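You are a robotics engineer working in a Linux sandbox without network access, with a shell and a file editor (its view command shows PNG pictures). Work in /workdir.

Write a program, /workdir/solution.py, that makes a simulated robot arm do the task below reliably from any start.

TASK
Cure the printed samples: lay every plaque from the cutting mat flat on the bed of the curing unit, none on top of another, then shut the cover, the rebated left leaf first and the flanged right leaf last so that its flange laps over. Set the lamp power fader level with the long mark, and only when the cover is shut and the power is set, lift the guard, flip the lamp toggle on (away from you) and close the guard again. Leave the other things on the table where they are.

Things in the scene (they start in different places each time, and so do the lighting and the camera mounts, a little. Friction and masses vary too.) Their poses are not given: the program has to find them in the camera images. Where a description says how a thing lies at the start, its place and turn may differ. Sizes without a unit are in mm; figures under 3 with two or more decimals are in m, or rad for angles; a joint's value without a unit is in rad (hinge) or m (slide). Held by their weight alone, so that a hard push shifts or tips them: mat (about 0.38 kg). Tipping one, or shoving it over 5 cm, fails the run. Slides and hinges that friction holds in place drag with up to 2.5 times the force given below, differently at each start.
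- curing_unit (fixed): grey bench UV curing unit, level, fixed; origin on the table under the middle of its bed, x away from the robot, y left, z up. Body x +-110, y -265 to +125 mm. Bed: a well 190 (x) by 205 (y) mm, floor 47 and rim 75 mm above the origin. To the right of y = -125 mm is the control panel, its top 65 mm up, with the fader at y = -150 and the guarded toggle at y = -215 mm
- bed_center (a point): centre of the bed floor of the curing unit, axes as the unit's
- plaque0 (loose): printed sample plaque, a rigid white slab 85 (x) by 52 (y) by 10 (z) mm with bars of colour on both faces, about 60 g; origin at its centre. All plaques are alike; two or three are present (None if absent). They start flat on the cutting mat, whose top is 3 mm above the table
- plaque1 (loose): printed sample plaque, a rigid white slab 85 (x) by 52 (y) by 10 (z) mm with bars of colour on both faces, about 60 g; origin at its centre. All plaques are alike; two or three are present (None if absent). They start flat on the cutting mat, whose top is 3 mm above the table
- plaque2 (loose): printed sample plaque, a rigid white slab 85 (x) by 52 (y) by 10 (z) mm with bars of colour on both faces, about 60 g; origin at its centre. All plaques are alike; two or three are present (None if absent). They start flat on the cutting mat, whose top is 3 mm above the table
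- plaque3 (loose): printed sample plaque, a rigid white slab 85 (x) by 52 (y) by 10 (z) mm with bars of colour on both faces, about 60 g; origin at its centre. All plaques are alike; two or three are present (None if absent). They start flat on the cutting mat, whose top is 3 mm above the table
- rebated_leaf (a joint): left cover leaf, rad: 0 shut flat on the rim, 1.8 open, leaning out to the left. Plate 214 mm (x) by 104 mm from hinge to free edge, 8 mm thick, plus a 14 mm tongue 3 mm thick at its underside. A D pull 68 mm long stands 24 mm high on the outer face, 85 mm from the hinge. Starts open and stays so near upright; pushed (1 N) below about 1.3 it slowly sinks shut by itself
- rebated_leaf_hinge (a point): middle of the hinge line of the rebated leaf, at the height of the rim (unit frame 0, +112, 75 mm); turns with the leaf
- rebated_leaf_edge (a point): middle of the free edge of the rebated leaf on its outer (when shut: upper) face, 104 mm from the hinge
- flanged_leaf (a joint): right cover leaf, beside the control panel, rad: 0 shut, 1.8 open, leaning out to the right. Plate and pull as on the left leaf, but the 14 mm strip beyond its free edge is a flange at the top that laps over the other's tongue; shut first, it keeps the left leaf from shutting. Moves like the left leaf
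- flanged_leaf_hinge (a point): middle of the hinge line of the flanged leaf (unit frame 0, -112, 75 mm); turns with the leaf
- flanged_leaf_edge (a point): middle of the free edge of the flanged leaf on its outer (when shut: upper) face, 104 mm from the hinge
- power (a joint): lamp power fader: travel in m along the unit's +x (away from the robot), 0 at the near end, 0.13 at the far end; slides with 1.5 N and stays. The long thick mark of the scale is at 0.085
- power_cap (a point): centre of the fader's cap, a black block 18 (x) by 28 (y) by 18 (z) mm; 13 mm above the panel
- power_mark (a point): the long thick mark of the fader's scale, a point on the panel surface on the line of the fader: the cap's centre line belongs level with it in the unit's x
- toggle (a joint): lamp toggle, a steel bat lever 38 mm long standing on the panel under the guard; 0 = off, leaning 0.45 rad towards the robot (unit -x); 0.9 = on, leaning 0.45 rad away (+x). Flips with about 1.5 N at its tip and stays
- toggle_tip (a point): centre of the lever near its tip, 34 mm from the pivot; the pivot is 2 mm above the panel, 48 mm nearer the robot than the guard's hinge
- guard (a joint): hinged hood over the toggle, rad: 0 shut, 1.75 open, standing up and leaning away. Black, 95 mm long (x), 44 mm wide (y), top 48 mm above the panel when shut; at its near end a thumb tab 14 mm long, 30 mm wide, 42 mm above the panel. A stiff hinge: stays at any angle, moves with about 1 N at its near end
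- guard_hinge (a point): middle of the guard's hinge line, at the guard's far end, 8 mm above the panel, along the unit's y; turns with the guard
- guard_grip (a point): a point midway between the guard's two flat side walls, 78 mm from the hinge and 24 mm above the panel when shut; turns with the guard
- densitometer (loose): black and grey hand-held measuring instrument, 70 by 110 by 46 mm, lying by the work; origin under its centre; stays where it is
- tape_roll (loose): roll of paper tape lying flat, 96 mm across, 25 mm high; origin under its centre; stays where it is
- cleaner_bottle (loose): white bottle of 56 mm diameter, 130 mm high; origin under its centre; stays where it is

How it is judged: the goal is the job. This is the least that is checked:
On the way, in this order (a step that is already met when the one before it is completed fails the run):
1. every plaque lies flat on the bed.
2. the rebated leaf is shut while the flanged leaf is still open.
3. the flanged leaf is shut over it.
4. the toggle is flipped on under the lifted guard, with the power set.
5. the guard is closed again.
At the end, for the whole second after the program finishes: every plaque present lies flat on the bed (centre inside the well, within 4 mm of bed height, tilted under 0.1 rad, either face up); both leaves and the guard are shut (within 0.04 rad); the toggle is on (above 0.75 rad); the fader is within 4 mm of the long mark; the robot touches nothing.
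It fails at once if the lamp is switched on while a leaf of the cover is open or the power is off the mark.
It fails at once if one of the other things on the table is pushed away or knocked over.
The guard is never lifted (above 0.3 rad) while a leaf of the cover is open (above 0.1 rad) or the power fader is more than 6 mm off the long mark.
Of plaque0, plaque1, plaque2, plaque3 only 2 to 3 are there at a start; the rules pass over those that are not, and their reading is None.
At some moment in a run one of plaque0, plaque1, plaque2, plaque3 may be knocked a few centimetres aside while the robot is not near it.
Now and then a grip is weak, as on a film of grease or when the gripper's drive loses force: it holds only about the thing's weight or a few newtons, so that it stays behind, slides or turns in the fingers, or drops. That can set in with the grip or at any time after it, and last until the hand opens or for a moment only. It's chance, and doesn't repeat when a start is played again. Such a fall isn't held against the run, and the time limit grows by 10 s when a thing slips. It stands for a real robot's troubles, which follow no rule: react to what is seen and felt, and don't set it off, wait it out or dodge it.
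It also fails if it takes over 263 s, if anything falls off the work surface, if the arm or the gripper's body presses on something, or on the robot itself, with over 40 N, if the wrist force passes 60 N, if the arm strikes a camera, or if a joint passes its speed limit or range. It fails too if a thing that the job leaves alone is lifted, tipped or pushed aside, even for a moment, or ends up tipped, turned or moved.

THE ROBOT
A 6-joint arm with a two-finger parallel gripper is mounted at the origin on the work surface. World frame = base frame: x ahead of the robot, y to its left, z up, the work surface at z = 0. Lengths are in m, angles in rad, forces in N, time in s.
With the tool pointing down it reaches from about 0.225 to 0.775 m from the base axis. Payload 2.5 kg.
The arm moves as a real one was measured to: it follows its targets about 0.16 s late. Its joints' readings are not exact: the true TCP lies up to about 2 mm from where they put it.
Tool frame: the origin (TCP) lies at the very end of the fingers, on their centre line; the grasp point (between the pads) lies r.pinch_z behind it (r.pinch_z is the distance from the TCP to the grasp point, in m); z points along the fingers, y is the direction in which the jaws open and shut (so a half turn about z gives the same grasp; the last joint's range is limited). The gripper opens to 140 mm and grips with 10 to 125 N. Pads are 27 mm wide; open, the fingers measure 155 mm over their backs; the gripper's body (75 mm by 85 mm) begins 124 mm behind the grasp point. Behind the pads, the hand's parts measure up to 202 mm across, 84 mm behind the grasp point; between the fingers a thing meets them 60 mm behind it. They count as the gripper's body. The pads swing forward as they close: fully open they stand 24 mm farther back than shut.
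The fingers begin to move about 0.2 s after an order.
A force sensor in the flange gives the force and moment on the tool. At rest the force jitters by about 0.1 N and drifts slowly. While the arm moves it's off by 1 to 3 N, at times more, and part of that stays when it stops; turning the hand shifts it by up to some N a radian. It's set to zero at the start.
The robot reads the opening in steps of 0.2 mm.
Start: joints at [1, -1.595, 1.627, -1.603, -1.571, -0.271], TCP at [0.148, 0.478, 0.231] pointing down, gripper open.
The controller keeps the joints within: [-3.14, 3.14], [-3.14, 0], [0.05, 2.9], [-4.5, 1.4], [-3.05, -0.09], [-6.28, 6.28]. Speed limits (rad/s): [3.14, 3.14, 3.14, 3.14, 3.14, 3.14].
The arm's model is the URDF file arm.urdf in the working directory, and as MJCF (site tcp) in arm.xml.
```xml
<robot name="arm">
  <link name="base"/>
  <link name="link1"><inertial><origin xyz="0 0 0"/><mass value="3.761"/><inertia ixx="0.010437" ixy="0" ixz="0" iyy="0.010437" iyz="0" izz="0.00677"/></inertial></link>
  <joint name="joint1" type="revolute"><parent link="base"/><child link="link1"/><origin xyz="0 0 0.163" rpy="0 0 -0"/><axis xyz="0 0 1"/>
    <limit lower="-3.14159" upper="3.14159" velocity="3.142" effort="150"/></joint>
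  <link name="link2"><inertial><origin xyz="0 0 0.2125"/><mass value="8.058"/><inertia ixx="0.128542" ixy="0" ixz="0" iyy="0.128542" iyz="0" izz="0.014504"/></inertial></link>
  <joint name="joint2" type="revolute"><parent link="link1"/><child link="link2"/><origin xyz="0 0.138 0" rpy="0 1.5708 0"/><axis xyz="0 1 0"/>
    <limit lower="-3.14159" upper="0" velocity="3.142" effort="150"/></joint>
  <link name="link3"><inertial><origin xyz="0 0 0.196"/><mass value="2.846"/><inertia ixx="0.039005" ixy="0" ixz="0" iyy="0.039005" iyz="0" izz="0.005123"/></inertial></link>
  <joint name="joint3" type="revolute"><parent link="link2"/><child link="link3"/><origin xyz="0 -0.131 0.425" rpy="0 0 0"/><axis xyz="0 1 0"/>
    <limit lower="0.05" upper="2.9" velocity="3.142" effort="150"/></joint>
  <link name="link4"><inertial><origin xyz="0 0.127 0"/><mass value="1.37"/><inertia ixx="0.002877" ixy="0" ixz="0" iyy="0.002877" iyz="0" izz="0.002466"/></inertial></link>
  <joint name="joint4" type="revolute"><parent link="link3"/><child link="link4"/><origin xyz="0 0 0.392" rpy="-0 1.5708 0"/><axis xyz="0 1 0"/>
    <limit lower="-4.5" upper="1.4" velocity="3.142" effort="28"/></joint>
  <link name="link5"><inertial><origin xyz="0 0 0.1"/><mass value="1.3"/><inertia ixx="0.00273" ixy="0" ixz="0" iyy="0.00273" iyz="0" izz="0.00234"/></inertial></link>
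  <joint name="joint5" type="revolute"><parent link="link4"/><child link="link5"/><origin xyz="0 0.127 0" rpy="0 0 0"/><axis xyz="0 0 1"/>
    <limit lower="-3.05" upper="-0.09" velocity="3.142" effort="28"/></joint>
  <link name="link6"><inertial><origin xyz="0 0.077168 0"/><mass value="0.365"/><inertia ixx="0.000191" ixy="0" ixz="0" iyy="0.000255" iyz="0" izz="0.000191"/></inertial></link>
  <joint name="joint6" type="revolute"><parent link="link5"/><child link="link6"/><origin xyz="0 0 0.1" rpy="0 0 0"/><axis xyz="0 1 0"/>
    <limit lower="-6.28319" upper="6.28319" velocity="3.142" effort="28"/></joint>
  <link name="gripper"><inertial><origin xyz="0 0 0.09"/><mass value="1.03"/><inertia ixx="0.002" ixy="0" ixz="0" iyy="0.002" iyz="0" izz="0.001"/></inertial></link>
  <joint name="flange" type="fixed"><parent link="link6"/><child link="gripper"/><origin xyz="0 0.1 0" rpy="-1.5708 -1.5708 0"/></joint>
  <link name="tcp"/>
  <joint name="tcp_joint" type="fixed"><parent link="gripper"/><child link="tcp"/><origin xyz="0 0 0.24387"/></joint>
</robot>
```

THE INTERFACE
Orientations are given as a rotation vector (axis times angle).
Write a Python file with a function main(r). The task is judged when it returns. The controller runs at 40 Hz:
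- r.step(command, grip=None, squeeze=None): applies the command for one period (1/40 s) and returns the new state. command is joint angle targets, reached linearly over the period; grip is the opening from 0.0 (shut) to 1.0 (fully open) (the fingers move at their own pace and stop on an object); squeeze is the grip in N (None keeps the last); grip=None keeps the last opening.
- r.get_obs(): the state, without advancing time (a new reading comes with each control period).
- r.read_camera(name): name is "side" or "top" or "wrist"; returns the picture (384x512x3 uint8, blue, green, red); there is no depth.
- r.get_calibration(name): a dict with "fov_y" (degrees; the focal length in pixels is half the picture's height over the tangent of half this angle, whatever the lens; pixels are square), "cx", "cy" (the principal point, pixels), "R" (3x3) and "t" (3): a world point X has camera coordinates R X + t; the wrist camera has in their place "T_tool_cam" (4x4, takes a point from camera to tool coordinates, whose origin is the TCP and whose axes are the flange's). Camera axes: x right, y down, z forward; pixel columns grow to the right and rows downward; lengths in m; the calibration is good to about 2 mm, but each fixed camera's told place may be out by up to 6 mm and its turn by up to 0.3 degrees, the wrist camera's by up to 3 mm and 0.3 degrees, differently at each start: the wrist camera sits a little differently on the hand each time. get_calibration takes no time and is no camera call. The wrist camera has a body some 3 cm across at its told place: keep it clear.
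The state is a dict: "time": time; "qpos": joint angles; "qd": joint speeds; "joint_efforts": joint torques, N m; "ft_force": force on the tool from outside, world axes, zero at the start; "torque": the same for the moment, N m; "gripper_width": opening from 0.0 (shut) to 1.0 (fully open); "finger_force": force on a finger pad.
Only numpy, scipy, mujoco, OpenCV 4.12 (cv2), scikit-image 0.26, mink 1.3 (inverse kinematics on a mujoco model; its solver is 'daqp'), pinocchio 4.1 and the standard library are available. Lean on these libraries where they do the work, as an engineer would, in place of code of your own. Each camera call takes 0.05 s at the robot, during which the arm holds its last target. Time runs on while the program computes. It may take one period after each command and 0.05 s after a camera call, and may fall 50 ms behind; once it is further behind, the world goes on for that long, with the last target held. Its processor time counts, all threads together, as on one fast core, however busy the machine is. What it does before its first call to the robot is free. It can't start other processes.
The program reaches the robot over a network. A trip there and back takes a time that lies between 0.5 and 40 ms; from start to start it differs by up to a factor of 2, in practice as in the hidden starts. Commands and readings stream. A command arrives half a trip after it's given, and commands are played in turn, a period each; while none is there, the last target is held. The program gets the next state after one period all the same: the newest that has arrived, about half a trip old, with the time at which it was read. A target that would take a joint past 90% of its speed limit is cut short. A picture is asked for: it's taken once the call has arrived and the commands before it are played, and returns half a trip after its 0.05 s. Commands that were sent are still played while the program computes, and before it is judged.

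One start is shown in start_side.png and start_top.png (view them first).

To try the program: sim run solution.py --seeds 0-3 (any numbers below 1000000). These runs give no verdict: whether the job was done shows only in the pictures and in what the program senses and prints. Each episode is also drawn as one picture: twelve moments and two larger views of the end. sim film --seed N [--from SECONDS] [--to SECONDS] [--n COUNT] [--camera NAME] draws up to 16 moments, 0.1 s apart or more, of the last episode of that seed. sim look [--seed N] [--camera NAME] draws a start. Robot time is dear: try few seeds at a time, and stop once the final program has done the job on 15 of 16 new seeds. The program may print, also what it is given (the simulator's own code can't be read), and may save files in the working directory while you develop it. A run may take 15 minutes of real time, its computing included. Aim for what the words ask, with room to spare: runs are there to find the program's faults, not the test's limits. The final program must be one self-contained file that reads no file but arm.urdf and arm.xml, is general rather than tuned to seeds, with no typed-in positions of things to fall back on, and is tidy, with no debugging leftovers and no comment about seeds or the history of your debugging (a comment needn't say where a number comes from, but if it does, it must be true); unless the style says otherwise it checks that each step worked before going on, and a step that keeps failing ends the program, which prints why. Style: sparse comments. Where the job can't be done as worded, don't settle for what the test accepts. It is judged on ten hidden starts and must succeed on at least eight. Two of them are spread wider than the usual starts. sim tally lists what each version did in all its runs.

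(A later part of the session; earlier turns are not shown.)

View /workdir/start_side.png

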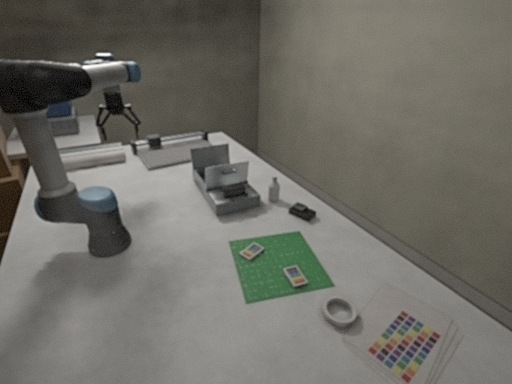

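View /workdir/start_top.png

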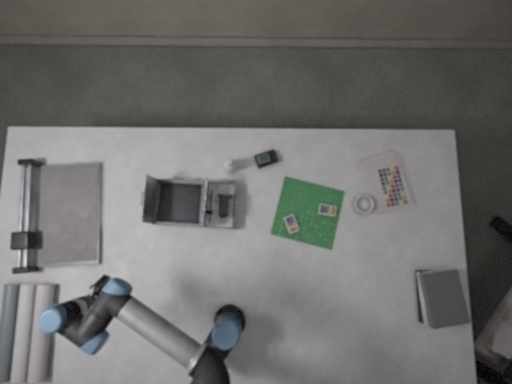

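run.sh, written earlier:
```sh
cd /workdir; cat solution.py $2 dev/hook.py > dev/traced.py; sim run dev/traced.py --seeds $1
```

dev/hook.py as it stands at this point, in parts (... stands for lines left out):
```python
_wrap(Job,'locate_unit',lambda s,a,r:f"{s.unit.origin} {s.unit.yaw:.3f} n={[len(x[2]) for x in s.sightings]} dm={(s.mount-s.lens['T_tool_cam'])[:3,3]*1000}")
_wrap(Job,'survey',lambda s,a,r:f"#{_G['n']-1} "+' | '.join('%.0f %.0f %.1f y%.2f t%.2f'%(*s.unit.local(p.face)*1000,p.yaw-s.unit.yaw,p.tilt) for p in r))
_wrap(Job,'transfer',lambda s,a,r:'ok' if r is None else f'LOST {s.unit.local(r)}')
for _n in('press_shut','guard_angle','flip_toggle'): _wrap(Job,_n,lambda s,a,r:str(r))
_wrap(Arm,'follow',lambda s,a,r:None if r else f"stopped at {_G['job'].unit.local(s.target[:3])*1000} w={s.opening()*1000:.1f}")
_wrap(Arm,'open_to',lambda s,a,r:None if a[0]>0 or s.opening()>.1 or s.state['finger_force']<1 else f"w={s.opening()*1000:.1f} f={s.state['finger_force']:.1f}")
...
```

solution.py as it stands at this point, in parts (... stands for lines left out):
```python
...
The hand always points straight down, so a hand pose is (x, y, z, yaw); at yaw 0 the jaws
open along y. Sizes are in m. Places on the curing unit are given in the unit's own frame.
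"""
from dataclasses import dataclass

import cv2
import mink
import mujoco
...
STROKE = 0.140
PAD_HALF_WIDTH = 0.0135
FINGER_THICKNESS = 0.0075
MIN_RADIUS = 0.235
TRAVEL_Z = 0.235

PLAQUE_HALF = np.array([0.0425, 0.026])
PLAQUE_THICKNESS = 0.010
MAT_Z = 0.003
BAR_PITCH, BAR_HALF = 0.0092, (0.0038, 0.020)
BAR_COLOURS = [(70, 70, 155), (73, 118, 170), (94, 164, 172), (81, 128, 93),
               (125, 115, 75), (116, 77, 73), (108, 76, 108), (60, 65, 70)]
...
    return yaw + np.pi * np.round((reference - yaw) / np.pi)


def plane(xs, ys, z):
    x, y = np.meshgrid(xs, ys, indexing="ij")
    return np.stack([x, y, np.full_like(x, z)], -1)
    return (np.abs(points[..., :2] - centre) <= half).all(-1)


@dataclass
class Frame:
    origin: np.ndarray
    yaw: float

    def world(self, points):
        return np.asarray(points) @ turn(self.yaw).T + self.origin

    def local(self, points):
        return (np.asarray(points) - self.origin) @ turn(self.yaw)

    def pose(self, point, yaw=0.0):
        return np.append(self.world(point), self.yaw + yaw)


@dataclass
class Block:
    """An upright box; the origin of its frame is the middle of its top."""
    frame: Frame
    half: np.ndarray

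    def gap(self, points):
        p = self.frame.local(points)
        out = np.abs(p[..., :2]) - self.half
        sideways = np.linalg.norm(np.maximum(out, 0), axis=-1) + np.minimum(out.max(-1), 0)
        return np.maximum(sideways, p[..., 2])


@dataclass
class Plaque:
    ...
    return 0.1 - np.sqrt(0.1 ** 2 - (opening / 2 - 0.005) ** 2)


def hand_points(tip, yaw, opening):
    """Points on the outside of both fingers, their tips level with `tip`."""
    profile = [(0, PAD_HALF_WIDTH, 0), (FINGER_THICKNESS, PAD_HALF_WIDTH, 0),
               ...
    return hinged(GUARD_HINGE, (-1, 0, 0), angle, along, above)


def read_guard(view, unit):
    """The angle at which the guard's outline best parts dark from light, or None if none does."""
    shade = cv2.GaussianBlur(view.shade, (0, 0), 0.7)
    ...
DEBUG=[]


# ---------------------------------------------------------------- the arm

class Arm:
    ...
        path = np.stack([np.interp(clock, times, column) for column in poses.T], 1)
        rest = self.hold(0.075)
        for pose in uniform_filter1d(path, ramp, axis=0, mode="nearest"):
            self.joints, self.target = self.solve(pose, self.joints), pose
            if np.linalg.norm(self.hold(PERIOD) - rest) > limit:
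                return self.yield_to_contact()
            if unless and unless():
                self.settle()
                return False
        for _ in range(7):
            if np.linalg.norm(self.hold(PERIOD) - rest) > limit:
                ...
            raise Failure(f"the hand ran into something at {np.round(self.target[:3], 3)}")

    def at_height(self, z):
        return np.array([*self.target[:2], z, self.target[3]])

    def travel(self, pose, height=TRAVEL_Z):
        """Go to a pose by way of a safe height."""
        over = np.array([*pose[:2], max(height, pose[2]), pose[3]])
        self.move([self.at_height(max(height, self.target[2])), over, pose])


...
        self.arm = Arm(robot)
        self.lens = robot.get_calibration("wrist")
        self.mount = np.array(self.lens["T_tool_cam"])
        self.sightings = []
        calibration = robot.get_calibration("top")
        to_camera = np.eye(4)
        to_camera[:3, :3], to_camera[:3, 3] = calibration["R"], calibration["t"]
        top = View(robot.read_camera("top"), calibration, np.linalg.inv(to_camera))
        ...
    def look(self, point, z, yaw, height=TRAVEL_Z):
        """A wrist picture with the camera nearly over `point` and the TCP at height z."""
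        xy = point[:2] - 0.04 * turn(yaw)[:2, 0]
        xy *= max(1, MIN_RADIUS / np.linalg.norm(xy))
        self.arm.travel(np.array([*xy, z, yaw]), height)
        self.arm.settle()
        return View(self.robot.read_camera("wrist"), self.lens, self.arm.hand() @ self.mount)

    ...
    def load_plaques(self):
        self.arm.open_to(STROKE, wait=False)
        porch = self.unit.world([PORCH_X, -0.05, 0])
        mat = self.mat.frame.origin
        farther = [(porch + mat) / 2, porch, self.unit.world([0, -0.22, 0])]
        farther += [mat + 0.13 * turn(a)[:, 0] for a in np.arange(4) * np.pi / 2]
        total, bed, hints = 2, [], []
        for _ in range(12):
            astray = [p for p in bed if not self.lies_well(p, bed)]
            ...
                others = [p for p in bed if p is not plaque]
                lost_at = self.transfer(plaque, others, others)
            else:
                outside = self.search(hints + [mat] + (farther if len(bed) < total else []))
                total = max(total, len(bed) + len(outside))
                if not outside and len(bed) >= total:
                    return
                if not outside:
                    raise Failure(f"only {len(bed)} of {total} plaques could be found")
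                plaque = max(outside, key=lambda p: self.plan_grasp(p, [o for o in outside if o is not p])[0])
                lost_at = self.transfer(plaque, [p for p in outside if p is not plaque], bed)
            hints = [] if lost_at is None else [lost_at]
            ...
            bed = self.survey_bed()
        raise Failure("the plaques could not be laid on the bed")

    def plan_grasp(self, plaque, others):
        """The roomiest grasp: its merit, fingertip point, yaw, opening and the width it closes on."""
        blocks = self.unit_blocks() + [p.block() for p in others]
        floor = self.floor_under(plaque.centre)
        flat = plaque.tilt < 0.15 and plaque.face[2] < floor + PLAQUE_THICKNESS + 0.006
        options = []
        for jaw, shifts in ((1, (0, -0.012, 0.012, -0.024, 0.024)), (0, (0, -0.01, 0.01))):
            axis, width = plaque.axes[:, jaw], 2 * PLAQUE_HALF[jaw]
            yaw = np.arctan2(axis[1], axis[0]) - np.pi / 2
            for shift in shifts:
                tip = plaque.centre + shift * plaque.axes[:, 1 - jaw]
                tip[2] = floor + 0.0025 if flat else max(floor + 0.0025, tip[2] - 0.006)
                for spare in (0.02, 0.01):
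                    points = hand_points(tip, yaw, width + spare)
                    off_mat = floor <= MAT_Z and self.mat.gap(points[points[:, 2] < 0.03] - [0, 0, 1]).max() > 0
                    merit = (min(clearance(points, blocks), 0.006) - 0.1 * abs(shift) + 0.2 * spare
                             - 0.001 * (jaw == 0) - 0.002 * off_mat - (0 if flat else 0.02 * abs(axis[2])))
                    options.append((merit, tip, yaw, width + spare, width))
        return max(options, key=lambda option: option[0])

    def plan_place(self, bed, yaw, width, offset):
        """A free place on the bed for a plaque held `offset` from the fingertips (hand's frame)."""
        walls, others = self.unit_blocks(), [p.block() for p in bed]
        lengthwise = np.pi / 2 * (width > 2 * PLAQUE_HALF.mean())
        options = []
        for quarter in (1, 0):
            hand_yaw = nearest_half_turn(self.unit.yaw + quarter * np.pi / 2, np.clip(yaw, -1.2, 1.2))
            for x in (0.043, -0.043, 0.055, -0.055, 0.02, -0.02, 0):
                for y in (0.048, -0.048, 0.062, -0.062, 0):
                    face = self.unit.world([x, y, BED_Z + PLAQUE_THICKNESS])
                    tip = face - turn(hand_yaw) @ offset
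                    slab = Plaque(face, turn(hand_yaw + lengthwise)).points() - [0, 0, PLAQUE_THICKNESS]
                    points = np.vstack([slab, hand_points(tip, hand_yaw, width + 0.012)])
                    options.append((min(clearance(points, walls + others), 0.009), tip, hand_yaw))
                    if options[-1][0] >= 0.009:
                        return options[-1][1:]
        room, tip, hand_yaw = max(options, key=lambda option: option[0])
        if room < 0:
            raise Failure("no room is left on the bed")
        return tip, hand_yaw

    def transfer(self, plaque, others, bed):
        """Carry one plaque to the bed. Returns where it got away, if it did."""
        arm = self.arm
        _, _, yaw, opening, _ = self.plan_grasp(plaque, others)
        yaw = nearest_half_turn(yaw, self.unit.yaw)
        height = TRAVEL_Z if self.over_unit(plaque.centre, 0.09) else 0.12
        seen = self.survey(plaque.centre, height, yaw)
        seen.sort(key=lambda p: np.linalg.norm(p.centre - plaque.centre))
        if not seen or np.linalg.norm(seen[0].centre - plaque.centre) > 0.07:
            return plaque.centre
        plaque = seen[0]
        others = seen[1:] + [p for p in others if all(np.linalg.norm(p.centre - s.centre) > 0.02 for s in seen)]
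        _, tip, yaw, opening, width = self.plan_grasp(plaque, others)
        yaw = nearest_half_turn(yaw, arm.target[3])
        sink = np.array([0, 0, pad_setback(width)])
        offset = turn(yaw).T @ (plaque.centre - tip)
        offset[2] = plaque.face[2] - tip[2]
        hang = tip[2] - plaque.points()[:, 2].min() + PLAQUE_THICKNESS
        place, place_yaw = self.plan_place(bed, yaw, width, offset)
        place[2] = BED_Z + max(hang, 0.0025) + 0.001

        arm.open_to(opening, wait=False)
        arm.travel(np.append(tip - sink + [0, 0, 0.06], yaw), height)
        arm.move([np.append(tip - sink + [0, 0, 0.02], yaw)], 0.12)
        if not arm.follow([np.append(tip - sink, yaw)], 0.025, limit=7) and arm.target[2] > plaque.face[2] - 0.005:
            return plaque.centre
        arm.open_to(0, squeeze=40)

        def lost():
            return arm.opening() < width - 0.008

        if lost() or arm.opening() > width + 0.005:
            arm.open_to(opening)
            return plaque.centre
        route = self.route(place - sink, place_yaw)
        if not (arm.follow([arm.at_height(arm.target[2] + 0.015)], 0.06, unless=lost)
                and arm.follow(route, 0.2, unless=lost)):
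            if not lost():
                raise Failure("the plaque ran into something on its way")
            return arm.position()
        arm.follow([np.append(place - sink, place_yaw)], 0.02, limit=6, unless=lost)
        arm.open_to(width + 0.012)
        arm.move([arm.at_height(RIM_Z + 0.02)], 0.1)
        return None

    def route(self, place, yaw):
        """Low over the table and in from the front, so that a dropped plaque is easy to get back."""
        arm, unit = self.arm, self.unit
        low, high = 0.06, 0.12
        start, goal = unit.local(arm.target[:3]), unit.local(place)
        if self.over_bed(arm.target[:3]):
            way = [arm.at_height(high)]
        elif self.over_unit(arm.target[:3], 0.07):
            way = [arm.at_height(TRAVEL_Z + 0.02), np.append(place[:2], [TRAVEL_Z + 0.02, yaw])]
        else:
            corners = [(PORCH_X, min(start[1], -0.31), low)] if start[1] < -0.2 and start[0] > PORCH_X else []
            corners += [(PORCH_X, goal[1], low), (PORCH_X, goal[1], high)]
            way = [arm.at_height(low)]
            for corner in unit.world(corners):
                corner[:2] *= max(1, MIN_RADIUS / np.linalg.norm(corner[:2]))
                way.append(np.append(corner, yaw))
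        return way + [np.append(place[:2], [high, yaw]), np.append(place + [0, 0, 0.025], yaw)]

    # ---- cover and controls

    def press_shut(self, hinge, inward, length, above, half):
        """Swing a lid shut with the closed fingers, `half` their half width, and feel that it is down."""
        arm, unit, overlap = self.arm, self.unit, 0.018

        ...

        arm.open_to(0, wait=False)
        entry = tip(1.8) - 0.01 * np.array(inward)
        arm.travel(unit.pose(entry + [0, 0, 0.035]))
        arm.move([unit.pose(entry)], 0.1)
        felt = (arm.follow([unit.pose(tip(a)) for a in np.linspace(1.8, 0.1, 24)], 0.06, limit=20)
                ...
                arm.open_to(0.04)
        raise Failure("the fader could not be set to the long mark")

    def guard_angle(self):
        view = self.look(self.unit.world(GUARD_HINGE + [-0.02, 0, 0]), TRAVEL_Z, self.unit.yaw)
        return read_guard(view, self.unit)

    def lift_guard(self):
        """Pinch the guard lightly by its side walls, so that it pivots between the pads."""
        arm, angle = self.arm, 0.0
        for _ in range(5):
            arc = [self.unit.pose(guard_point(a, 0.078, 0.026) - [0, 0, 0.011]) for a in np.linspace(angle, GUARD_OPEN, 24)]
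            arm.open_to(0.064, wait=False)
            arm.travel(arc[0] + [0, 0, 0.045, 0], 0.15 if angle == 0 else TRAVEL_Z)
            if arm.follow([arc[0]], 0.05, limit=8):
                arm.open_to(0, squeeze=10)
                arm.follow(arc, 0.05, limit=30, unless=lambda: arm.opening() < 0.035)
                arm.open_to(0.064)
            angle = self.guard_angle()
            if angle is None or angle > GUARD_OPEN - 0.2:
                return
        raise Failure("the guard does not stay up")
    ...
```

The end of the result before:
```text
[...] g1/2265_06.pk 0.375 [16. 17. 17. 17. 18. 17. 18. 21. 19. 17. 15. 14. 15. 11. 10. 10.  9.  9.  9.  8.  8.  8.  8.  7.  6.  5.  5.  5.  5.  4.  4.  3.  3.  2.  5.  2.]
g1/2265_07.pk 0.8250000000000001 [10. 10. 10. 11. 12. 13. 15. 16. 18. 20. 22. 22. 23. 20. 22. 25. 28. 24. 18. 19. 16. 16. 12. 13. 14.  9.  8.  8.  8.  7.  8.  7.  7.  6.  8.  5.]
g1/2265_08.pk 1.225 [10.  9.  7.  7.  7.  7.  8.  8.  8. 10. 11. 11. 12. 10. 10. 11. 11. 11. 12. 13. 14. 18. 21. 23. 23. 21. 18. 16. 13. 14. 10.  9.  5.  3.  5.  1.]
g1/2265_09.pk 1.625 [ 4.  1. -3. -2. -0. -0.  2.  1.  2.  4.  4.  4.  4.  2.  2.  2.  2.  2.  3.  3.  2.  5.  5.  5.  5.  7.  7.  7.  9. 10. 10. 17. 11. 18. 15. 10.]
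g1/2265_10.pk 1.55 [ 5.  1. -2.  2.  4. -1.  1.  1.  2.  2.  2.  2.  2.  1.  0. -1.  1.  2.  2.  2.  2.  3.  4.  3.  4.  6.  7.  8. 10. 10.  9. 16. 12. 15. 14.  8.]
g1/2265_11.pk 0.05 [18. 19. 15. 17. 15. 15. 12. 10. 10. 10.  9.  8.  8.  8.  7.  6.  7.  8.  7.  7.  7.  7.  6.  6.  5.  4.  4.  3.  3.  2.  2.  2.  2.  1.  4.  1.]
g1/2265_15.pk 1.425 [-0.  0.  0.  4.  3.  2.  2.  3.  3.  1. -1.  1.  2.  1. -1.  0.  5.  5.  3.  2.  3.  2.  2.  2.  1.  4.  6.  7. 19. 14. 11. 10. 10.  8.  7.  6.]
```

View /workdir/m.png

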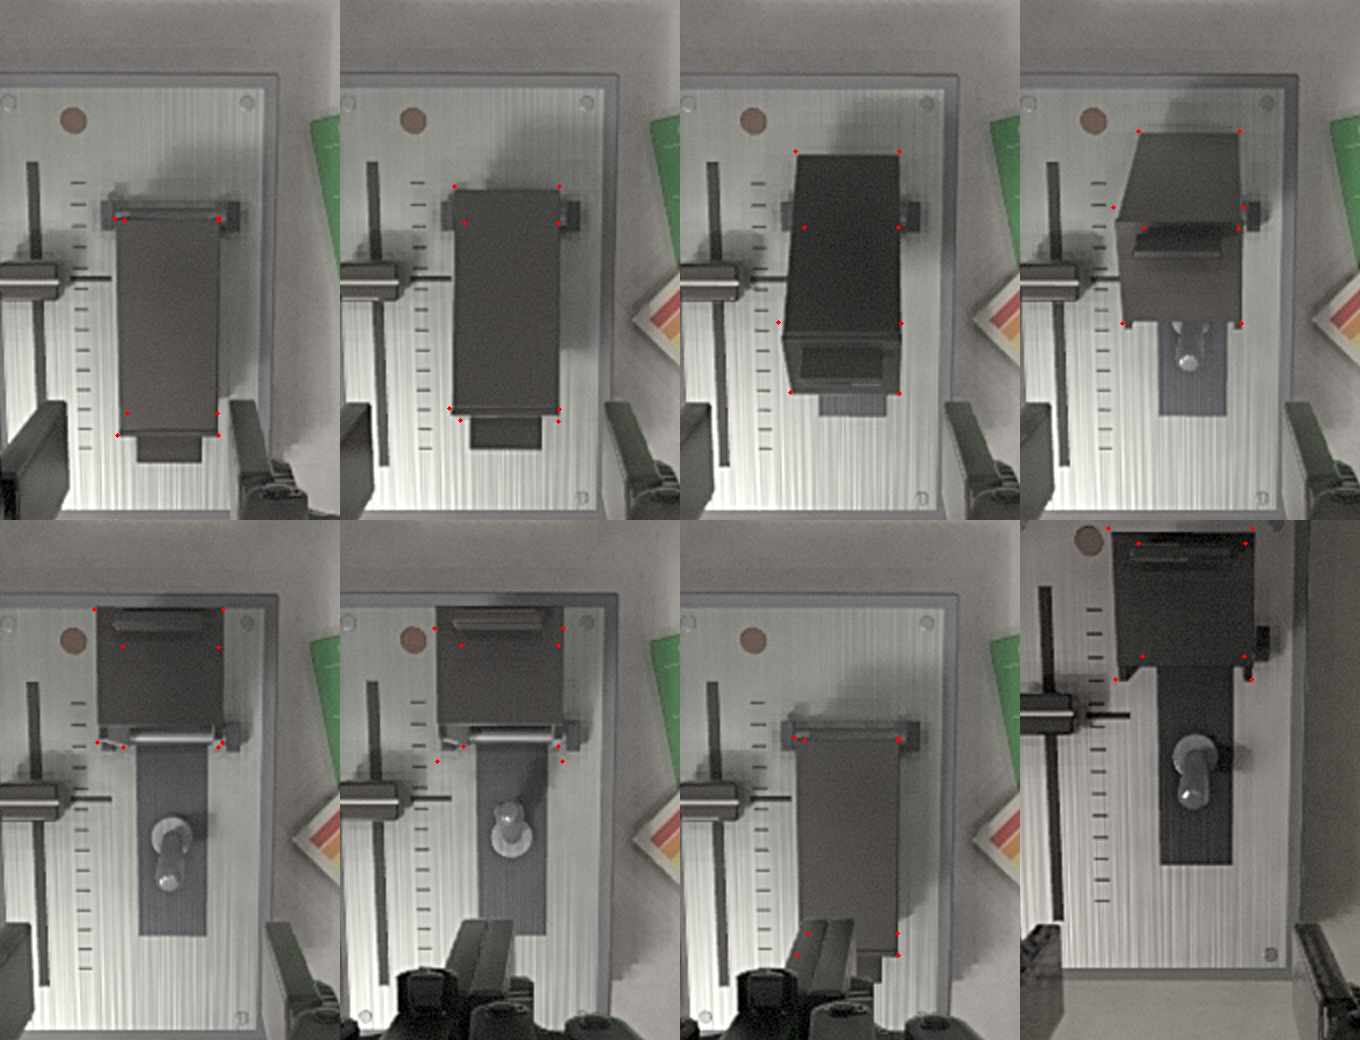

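```bash
cd /workdir; python3 - <<'E'
s=open('solution.py').read()
def rep(a,b):
    global s
    assert s.count(a)==1,a
    s=s.replace(a,b)
def cut(a,b,new):
    global s
    i=s.index(a); j=s.index(b,i); s=s[:i]+new+s[j:]
cut("def read_guard","# ---------------------------------------------------------------- the arm",'''def guard_contrast(view, unit, angle):
    """How much darker the picture is inside than outside the guard's outline at this angle."""
    corners = [guard_point(angle, along, above) + [0, side * GUARD_HALF_WIDTH, 0]
               for along in (0.002, GUARD_LENGTH) for above in (-0.003, GUARD_TOP) for side in (-1, 1)]
    hull = cv2.convexHull(view.project(unit.world(corners)).astype(np.float32))[:, 0]
    steps = []
    for a, b in zip(hull, np.roll(hull, -1, 0)):
        length = np.linalg.norm(b - a) + 1e-6
        edge = a + np.outer(np.arange(0.5, length) / length, b - a)
        outward = 2.5 * np.array([b[1] - a[1], a[0] - b[0]]) / length
        outside, inside = (map_coordinates(view.shade, (edge + k * outward)[:, ::-1].T, order=1, mode="nearest")
                           for k in (1, -1))
        steps.append(np.clip(outside - inside, -0.3, 0.3))
    return np.concatenate(steps).mean()


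''')
cut("    def guard_angle","    def lift_guard",'''    def guard_angle(self):
        views = [self.look(self.unit.world(GUARD_HINGE + [-0.02, aside, 0]), TRAVEL_Z, self.unit.yaw)
                 for aside in (-0.06, 0)]
        angles = np.arange(0, 1.77, 0.025)
        scores = [np.mean([guard_contrast(view, self.unit, a) for view in views]) for a in angles]
        if max(scores) < 0.06:
            raise Failure("the guard was not recognised")
        return angles[np.argmax(scores)]

''')
rep("if angle is None or angle > GUARD_OPEN - 0.2:","if angle > GUARD_OPEN - 0.25:")
rep("0.15 if angle == 0 else TRAVEL_Z","min(arm.target[2], TRAVEL_Z)")
rep("arm.travel(unit.pose(entry + [0, 0, 0.035]))","arm.travel(unit.pose(entry + [0, 0, 0.05]), entry[2] + 0.065)")
rep('''            self.joints, self.target = self.solve(pose, self.joints), pose
            if np.linalg.norm(self.hold(PERIOD) - rest) > limit:
                return self.yield_to_contact()
''','''            joints, self.target = self.solve(pose, self.joints), pose
            periods = 1 + int(np.abs(joints - self.joints).max() / (JOINT_SPEED * PERIOD))
            for self.joints in np.linspace(self.joints, joints, periods + 1)[1:]:
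                if np.linalg.norm(self.hold(PERIOD) - rest) > limit:
                    return self.yield_to_contact()
''')
rep("MIN_RADIUS = 0.235\n","JOINT_SPEED = 2.0\n")
rep('''def plane(''','''def within_reach(pose):
    radius = np.linalg.norm(pose[:2])
    allowed = np.clip(radius, 0.235, 0.78 - 0.65 * max(0, pose[2] - TRAVEL_Z))
    return np.append(pose[:2] * allowed / radius, pose[2:])


def plane(''')
rep('''        xy *= max(1, MIN_RADIUS / np.linalg.norm(xy))
        self.arm.travel(np.array([*xy, z, yaw]), height)
''','''        self.arm.travel(within_reach(np.array([*xy, z, yaw])), height)
''')
rep('''        over = np.array([*pose[:2], max(height, pose[2]), pose[3]])
        self.move([self.at_height(max(height, self.target[2])), over, pose])''','''        self.move([self.at_height(max(height, self.target[2])), raised(pose, max(height, pose[2])), pose])''')
rep('''        return np.array([*self.target[:2], z, self.target[3]])''','''        return raised(self.target, z)''')
rep('''def within_reach(''','''def raised(pose, z):
    return np.array([pose[0], pose[1], z, pose[3]])


def within_reach(''')
rep('''        mat = self.mat.frame.origin
''','''        mat = self.mat.frame.origin + self.unit.world([0.05, 0, 0]) - self.unit.origin
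''')
rep("(farther if len(bed) < total else [])","(farther if len(bed) < MOST_PLAQUES else [])")
rep("total, bed, hints = 2, [], []","total, bed, hints = FEWEST_PLAQUES, [], []")
rep("PLAQUE_THICKNESS = 0.010\n","PLAQUE_THICKNESS = 0.010\nFEWEST_PLAQUES, MOST_PLAQUES = 2, 3\n")
cut("    def plan_grasp","    # ---- cover",'''    def plan_grasp(self, plaque, others):
        """The roomiest grasp, by preference across the middle and with both fingers over the mat."""
        blocks = self.unit_blocks() + [p.block() for p in others] + self.snags
        lowest = self.floor_under(plaque.centre) + 0.0025
        flat = plaque.tilt < 0.15 and plaque.centre[2] < lowest + 0.007
        by_mat = self.mat.gap(plaque.centre - [0, 0, 1]) < 0.06
        grasps = []
        for jaw, shifts in ((1, (0, -0.012, 0.012, -0.024, 0.024)), (0, (0, -0.01, 0.01))):
            axis, width = plaque.axes[:, jaw], 2 * PLAQUE_HALF[jaw]
            yaw = np.arctan2(axis[1], axis[0]) - np.pi / 2
            for shift, spare, depth in product(shifts, (0.02, 0.01), (0.006, 0.001)):
                tip = plaque.centre + shift * plaque.axes[:, 1 - jaw]
                tip[2] = lowest if flat else max(lowest, tip[2] - depth - abs(axis[2]) * width / 2)
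                points = hand_points(tip, yaw, width + spare)
                room = clearance(points, blocks)
                off_mat = max(0, self.mat.gap(points[points[:, 2] == tip[2]] - [0, 0, 1]).max()) if by_mat else 0
                merit = (min(room, 0.006) + 3 * min(room - 0.002, 0) + 0.2 * spare + 0.3 * depth - 0.1 * abs(shift)
                         - 0.002 * (jaw == 0) - 0.15 * off_mat - (0 if flat else 0.02 * abs(axis[2])))
                grasps.append(Grasp(tip, yaw, width, width + spare, merit))
        return max(grasps, key=lambda grasp: grasp.merit)

    def plan_place(self, plaque, grasp, bed):
        """The hand pose that sets the plaque down on a free part of the bed."""
        blocks = self.unit_blocks() + [p.block() for p in bed]
        hang = max(0.0025, grasp.tip[2] - plaque.points()[:, 2].min() + PLAQUE_THICKNESS)
        spots = [(0.043, 0.048), (-0.043, -0.048), (-0.043, 0.048), (0.043, -0.048)]
        spots += product((0.052, -0.052, 0.02, -0.02), (0.05, -0.05, 0.062, -0.062, 0.02, -0.02))
        options = []
        for quarter, (x, y) in product((1, 0), spots):
            yaw = nearest_half_turn(self.unit.yaw + quarter * np.pi / 2, np.clip(grasp.yaw, -1.2, 1.2))
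            swing = turn(yaw - grasp.yaw)
            centre = self.unit.world([x, y, BED_Z])
            tip = np.append((centre + swing @ (grasp.tip - plaque.centre))[:2], BED_Z + hang + 0.001)
            slab = Plaque(centre, swing @ turn(plaque.yaw)).points()
            room = clearance(np.vstack([slab, hand_points(tip, yaw, grasp.width + 0.012)]), blocks)
            options.append((room, grasp.pose(tip, yaw)))
            if room > 0.009:
                break
        room, pose = max(options, key=lambda option: option[0])
        if room < 0:
            raise Failure("no room is left on the bed")
        return pose

    def transfer(self, plaque, others, bed):
        """Carry one plaque to the bed. Returns where it got away, if it did."""
        arm = self.arm
        yaw = nearest_half_turn(self.plan_grasp(plaque, others).yaw, self.unit.yaw)
        height = TRAVEL_Z if self.over_unit(plaque.centre, 0.07) else 0.13
        seen = sorted(self.survey(plaque.centre, height, yaw), key=lambda p: np.linalg.norm(p.centre - plaque.centre))
        if not seen or np.linalg.norm(seen[0].centre - plaque.centre) > 0.07:
            return plaque.centre
        plaque = seen[0]
        others = seen[1:] + [p for p in others if all(np.linalg.norm(p.face - s.face) > 0.008 for s in seen)]
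        grasp = self.plan_grasp(plaque, others)
        grasp.yaw = nearest_half_turn(grasp.yaw, np.clip(yaw, -1.2, 1.2))
        place = self.plan_place(plaque, grasp, bed)
        if not self.pick(grasp, height):
            return plaque.centre

        def lost():
            return arm.opening() < grasp.width - 0.008

        if not (arm.follow([arm.at_height(arm.target[2] + 0.015)], 0.06, unless=lost)
                and arm.follow(self.route(place), 0.2, unless=lost)):
            if not lost():
                raise Failure("the plaque ran into something on its way")
            return arm.position()
        if arm.follow([place + [0, 0, 0.018, 0]], 0.07, limit=8, unless=lost):
            arm.follow([place], 0.02, limit=6, unless=lost)
        if not lost():
            arm.open_to(grasp.width + 0.012)
        arm.move([arm.at_height(ENTRY_Z)], 0.12)
        return None

    def pick(self, grasp, height):
        arm, pose = self.arm, grasp.pose(grasp.tip, grasp.yaw)
        arm.open_to(grasp.opening, wait=False)
        arm.travel(pose + [0, 0, 0.07, 0], height)
        if not (arm.follow([pose + [0, 0, 0.028, 0]], 0.1, limit=10) and arm.follow([pose], 0.025, limit=6)):
            if arm.target[2] > pose[2] + 0.003:
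                for side in (-1, 1):
                    finger = arm.target[:3] + side * turn(grasp.yaw)[:, 1] * (grasp.opening / 2 + FINGER_THICKNESS)
                    self.snags.append(Block(Frame(finger + [0, 0, 0.005], grasp.yaw), np.array([0.005, 0.002])))
                return False
            arm.move([arm.at_height(arm.target[2] + 0.0015)], 0.02)
        arm.open_to(0, squeeze=25)
        held = -0.008 < arm.opening() - grasp.width < 0.005
        if not held:
            arm.open_to(grasp.opening)
        return held

    def route(self, place):
        """Low over the table and in from the front, so that a dropped plaque is easy to get back."""
        arm, unit = self.arm, self.unit
        (x, y, _), goal = unit.local(arm.target[:3]), unit.local(place[:3])
        if self.over_bed(arm.target[:3]):
            return [arm.at_height(max(ENTRY_Z, arm.target[2])), raised(place, max(ENTRY_Z, arm.target[2]))]
        if y < -0.28:
            corners = [(x, min(y, -0.34)), (min(x, PORCH_X), -0.33)]
        elif x < -0.125:
            corners = [(min(x, PORCH_X), y)]
        else:
            return [arm.at_height(TRAVEL_Z), raised(place, TRAVEL_Z), raised(place, ENTRY_Z)]
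        way = [within_reach(np.append(unit.world([*corner, CARRY_Z]), place[3])) for corner in corners + [(PORCH_X, goal[1])]]
        way[0][3] = arm.target[3]
        return [arm.at_height(CARRY_Z), *way, raised(way[-1], ENTRY_Z), raised(place, ENTRY_Z)]

''')
rep("self.plan_grasp(p, [o for o in outside if o is not p])[0]","self.plan_grasp(p, [o for o in outside if o is not p]).merit")
rep("TRAVEL_Z = 0.235\n","CARRY_Z, ENTRY_Z, TRAVEL_Z = 0.07, 0.12, 0.235\n")
rep("from dataclasses import dataclass\n","from dataclasses import dataclass\nfrom itertools import product\n")
rep("        self.sightings = []\n","        self.sightings = []\n        self.snags = []\n")
rep('''def hand_points(''','''@dataclass
class Grasp:
    tip: np.ndarray
    yaw: float
    width: float
    opening: float
    merit: float

    def pose(self, tip, yaw):
        """The hand pose that has the fingertips at `tip` once they have closed on the plaque."""
        return np.append(tip - [0, 0, pad_setback(self.width)], yaw)


def hand_points(''')
open('solution.py','w').write(s)
E
sed -i "s/^for _n in('press_shut','guard_angle','flip_toggle')/_wrap(Job,'pick',lambda s,a,r:f'{r} tip={s.unit.local(a[0].tip)*1000} open={a[0].opening:.3f} merit={a[0].merit*1000:.1f}')\n&/" dev/hook.py; rm d/2265*; time bash dev/run.sh 2,14,29,42
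```

```text
seed 2: ran (131.23 s, 1.38 s of it while the program computed)
  peaks (forces smoothed over 0.04 s; joint_speed as a share of its limit): {'wrist_N': 14.68, 'joint_speed': 0.49}
  printed:
    tag 3336 rough [0.5297 0.3233 0.    ] -0.14 mat [ 0.4944 -0.1426  0.003 ]
       9.6 locate_unit [0.5233 0.3089 0.    ] -0.109 n=[8, 9, 9] dm=[ 1.3718 -0.6197 -1.4984]
      11.8 survey #3 87 -514 13.2 y2.29 t0.03 | -22 -562 12.3 y-2.13 t0.00 | -13 -431 10.0 y-0.39 t0.02
      14.1 survey #4 88 -513 13.7 y2.29 t0.03 | -22 -562 12.7 y-2.13 t0.00 | -12 -430 12.3 y-0.39 t0.01
      18.3 open_to w=50.5 f=26.1
      18.3 pick True tip=[  87.4939 -513.3005    5.5   ] open=0.072 merit=11.8
      28.9 transfer ok
      31.0 survey #5 44 48 55.7 y1.57 t0.02
      33.9 survey #6 -22 -562 12.6 y-2.13 t0.00 | -13 -431 9.8 y-0.39 t0.02
      36.2 survey #7 -22 -563 13.1 y-2.13 t0.00
      40.2 open_to w=50.5 f=25.7
      40.2 pick True tip=[ -21.6835 -562.8166    5.5   ] open=0.072 merit=11.8
      49.7 transfer ok
      51.8 survey #8 44 48 58.6 y1.57 t0.05 | -71 -19 54.5 y-1.57 t0.04
      54.4 survey #9 -13 -431 10.0 y-0.39 t0.02
      56.1 survey #10 -13 -431 11.7 y-0.39 t0.05
      60.1 open_to w=50.5 f=25.8
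      60.1 pick True tip=[ -13.1328 -431.1887    5.5   ] open=0.072 merit=11.8
      69.6 transfer ok
      71.9 survey #11 43 -49 56.4 y-1.57 t0.03 | -71 -19 56.1 y-1.57 t0.02 | 44 48 56.2 y1.57 t0.03
      74.9 survey #12 
      84.1 follow stopped at [-79.9718  33.9251  81.7844] w=0.0
      84.9 press_shut True
      93.4 follow stopped at [-79.946  -19.8533  81.7837] w=0.0
      94.2 press_shut True
      96.6 fader [-20.2032  14.954 ]
      99.5 open_to w=16.8 f=21.5
     102.8 fader [15.4542 15.0397]
     106.8 open_to w=43.5 f=13.1
     113.3 guard_angle 1.55
     119.0 follow stopped at [ -10.2352 -214.9085   90.6161] w=0.0
     120.3 flip_toggle None
     128.1 follow stopped at [ -22.0651 -214.9933  111.8489] w=0.0
     128.9 press_shut True
seed 14: ran (133.78 s, 1.44 s of it while the program computed)
  peaks (forces smoothed over 0.04 s; joint_speed as a share of its limit): {'wrist_N': 14.71, 'joint_speed': 0.42}
  printed:
    tag 7681 rough [0.6327 0.152  0.    ] 0.02 mat [ 0.4484 -0.3609  0.003 ]
      10.6 locate_unit [0.6374 0.1482 0.    ] 0.078 n=[9, 9, 9] dm=[ 0.7177  0.0221 -0.2518]
      13.1 survey #3 -156 -586 11.7 y-2.69 t0.02 | -172 -478 12.4 y3.01 t0.00 | -299 -418 10.8 y1.54 t0.02
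      15.1 survey #4 -171 -478 12.9 y3.01 t0.01 | -156 -586 11.7 y-2.68 t0.05
      19.4 open_to w=50.5 f=26.1
      19.4 pick True tip=[-155.7772 -585.6508    5.5   ] open=0.072 merit=11.8
      29.5 transfer ok
      31.8 survey #5 43 48 58.0 y-1.57 t0.05
      34.7 survey #6 -171 -478 12.5 y3.01 t0.01 | -298 -418 11.0 y1.54 t0.02
      36.3 survey #7 -172 -478 12.7 y3.01 t0.03 | -298 -419 12.7 y1.54 t0.01
      40.4 open_to w=50.5 f=25.9
      40.4 pick True tip=[-171.7553 -478.2931    5.5   ] open=0.072 merit=11.8
      49.7 transfer ok
      52.0 survey #8 -43 -48 57.6 y1.57 t0.07 | 20 52 56.8 y-1.81 t0.02
      55.3 survey #9 -298 -418 11.0 y1.54 t0.01
      58.0 survey #10 -299 -420 11.6 y1.55 t0.03
      62.0 open_to w=50.5 f=25.7
      62.0 pick True tip=[-298.8905 -419.8325    5.5   ] open=0.072 merit=11.8
      71.0 transfer ok
      73.1 survey #11 20 52 57.4 y-1.81 t0.03 | -43 -48 57.6 y1.58 t0.03 | 43 -48 56.7 y1.56 t0.06
      76.1 survey #12 
      85.5 follow stopped at [-79.9437  33.8837  81.7426] w=0.0
      86.4 press_shut True
      94.9 follow stopped at [-79.9419 -19.885   81.7304] w=0.0
      95.7 press_shut True
      98.1 fader [-59.5312  14.9998]
     101.0 open_to w=16.8 f=21.5
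     105.2 fader [15.569  15.1012]
     109.3 open_to w=43.5 f=12.9
     115.8 guard_angle 1.55
     121.5 follow stopped at [ -10.0236 -215.0874   90.8104] w=-0.0
     122.9 flip_toggle None
     130.7 follow stopped at [ -22.138  -215.0877  111.8098] w=-0.0
     131.5 press_shut True
seed 29: ran (124.07 s, 1.01 s of it while the program computed)
  peaks (forces smoothed over 0.04 s; joint_speed as a share of its limit): {'wrist_N': 13.62, 'joint_speed': 0.45}
  printed:
    tag 8718 rough [0.5133 0.2189 0.    ] -0.06 mat [ 0.6122 -0.1887  0.003 ]
       9.9 locate_unit [0.5191 0.224  0.    ] -0.060 n=[8, 9, 9] dm=[1.1005 0.203  0.0275]
      12.2 survey #3 177 -393 13.4 y0.29 t0.05 | 52 -340 13.5 y1.37 t0.03
      13.8 survey #4 177 -392 11.9 y0.29 t0.04 | 52 -340 13.6 y1.37 t0.02
      18.0 open_to w=50.5 f=26.0
      18.0 pick True tip=[ 176.7218 -392.5028    5.5   ] open=0.072 merit=11.8
      28.7 transfer ok
      31.0 survey #5 44 48 57.7 y1.57 t0.05
      33.4 survey #6 50 -377 13.2 y1.38 t0.01
      35.9 survey #7 49 -377 12.9 y1.38 t0.03
      40.0 open_to w=50.5 f=25.9
      40.0 pick True tip=[  49.022  -377.0759    5.5   ] open=0.072 merit=11.8
      49.2 transfer ok
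      51.3 survey #8 44 48 58.3 y1.57 t0.04 | -43 -47 57.4 y1.57 t0.01
      53.8 survey #9 
      55.6 survey #10 -42 -47 54.7 y1.57 t0.02
      57.5 survey #11 
      59.3 survey #12 44 51 52.1 y1.58 t0.04 | -42 -47 54.5 y1.56 t0.02
      61.7 survey #13 
      63.1 survey #14 
      64.7 survey #15 
      66.3 survey #16 
      76.0 follow stopped at [-79.9602  33.9116  81.8149] w=0.0
      76.8 press_shut True
      85.3 follow stopped at [-79.9456 -19.8811  81.8136] w=0.0
      86.1 press_shut True
      88.5 fader [-55.6801  15.1048]
      91.4 open_to w=16.8 f=21.4
      95.6 fader [15.4499 15.0805]
      99.7 open_to w=43.5 f=12.8
     106.1 guard_angle 1.55
     111.8 follow stopped at [ -10.3301 -214.9817   90.6486] w=0.0
     113.2 flip_toggle None
     121.0 follow stopped at [ -22.0268 -215.0224  111.8649] w=0.0
     121.8 press_shut True
seed 42: ran (151.19 s, 1.49 s of it while the program computed)
  peaks (forces smoothed over 0.04 s; joint_speed as a share of its limit): {'wrist_N': 15.73, 'joint_speed': 0.44}
  printed:
    tag 6262 rough [0.5667 0.2225 0.    ] 0.02 mat [ 0.4238 -0.3724  0.003 ]
      10.1 locate_unit [0.5633 0.2207 0.    ] 0.041 n=[9, 9, 9] dm=[-0.106   1.0642 -0.7837]
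      12.8 survey #3 -91 -557 13.1 y-2.18 t0.02 | -199 -692 13.1 y2.98 t0.01 | -231 -580 13.1 y1.51 t0.01
      15.2 survey #4 -91 -556 11.7 y-2.18 t0.05 | -232 -579 10.7 y1.52 t0.06 | -199 -691 12.8 y2.98 t0.00
      19.4 open_to w=50.5 f=26.0
      19.4 pick True tip=[ -91.2525 -556.7242    5.5   ] open=0.072 merit=11.8
      29.6 transfer ok
      31.8 survey #5 43 48 58.3 y-1.58 t0.03
      34.9 survey #6 -176 -625 12.8 y1.48 t0.02 | -199 -692 13.4 y2.98 t0.01
      37.6 survey #7 -176 -625 13.8 y1.48 t0.04 | -199 -692 12.6 y2.98 t0.00
      41.8 open_to w=50.5 f=25.9
      41.8 pick True tip=[-176.0165 -624.55      5.5   ] open=0.072 merit=11.8
      51.3 transfer ok
      53.3 survey #8 43 48 58.1 y-1.58 t0.03 | -43 -47 57.8 y1.57 t0.00
      56.5 survey #9 -199 -692 13.2 y2.98 t0.01
      58.3 survey #10 -198 -692 11.8 y2.98 t0.02
      62.4 open_to w=50.5 f=26.0
      62.4 pick True tip=[-198.5351 -692.403     5.5   ] open=0.072 merit=11.8
      63.1 follow stopped at [-198.5351 -692.403    18.0558] w=0.0
      63.1 transfer LOST [-0.1985 -0.6924  0.0179]
      68.2 survey #11 43 48 59.2 y-1.58 t0.03 | -43 -48 57.6 y1.57 t0.04
      72.0 survey #12 -198 -693 12.8 y2.98 t0.02
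      73.5 survey #13 -198 -693 13.0 y2.98 t0.03
      77.5 open_to w=50.5 f=26.2
      77.5 pick True tip=[-198.2601 -692.5384    5.5   ] open=0.072 merit=11.8
      87.8 transfer ok
      89.9 survey #14 -43 -48 57.8 y1.57 t0.03 | -42 48 57.3 y1.57 t0.00 | 43 47 59.4 y-1.58 t0.04
      93.5 survey #15 
     103.3 follow stopped at [-79.9537  33.9036  81.7881] w=0.0
     104.1 press_shut True
     112.6 follow stopped at [-79.9455 -19.8783  81.7787] w=0.0
     113.4 press_shut True
     115.8 fader [-51.0841  14.9454]
     118.7 open_to w=16.8 f=21.5
     122.7 fader [15.4444 14.9671]
     126.8 open_to w=43.5 f=12.8
     133.2 guard_angle 1.55
     138.9 follow stopped at [ -10.04   -215.0284   90.7241] w=-0.0
     140.3 flip_toggle None
     148.1 follow stopped at [ -22.046  -215.0384  111.8264] w=0.0
     148.9 press_shut True
seed 2 drawn, picture: /workdir/pics/film_9_2.png
seed 14 drawn, picture: /workdir/pics/film_9_14.png
seed 29 drawn, picture: /workdir/pics/film_9_29.png
seed 42 drawn, picture: /workdir/pics/film_9_42.png
4 run

real	2m0.555s
user	0m0.032s
sys	0m0.011s
```

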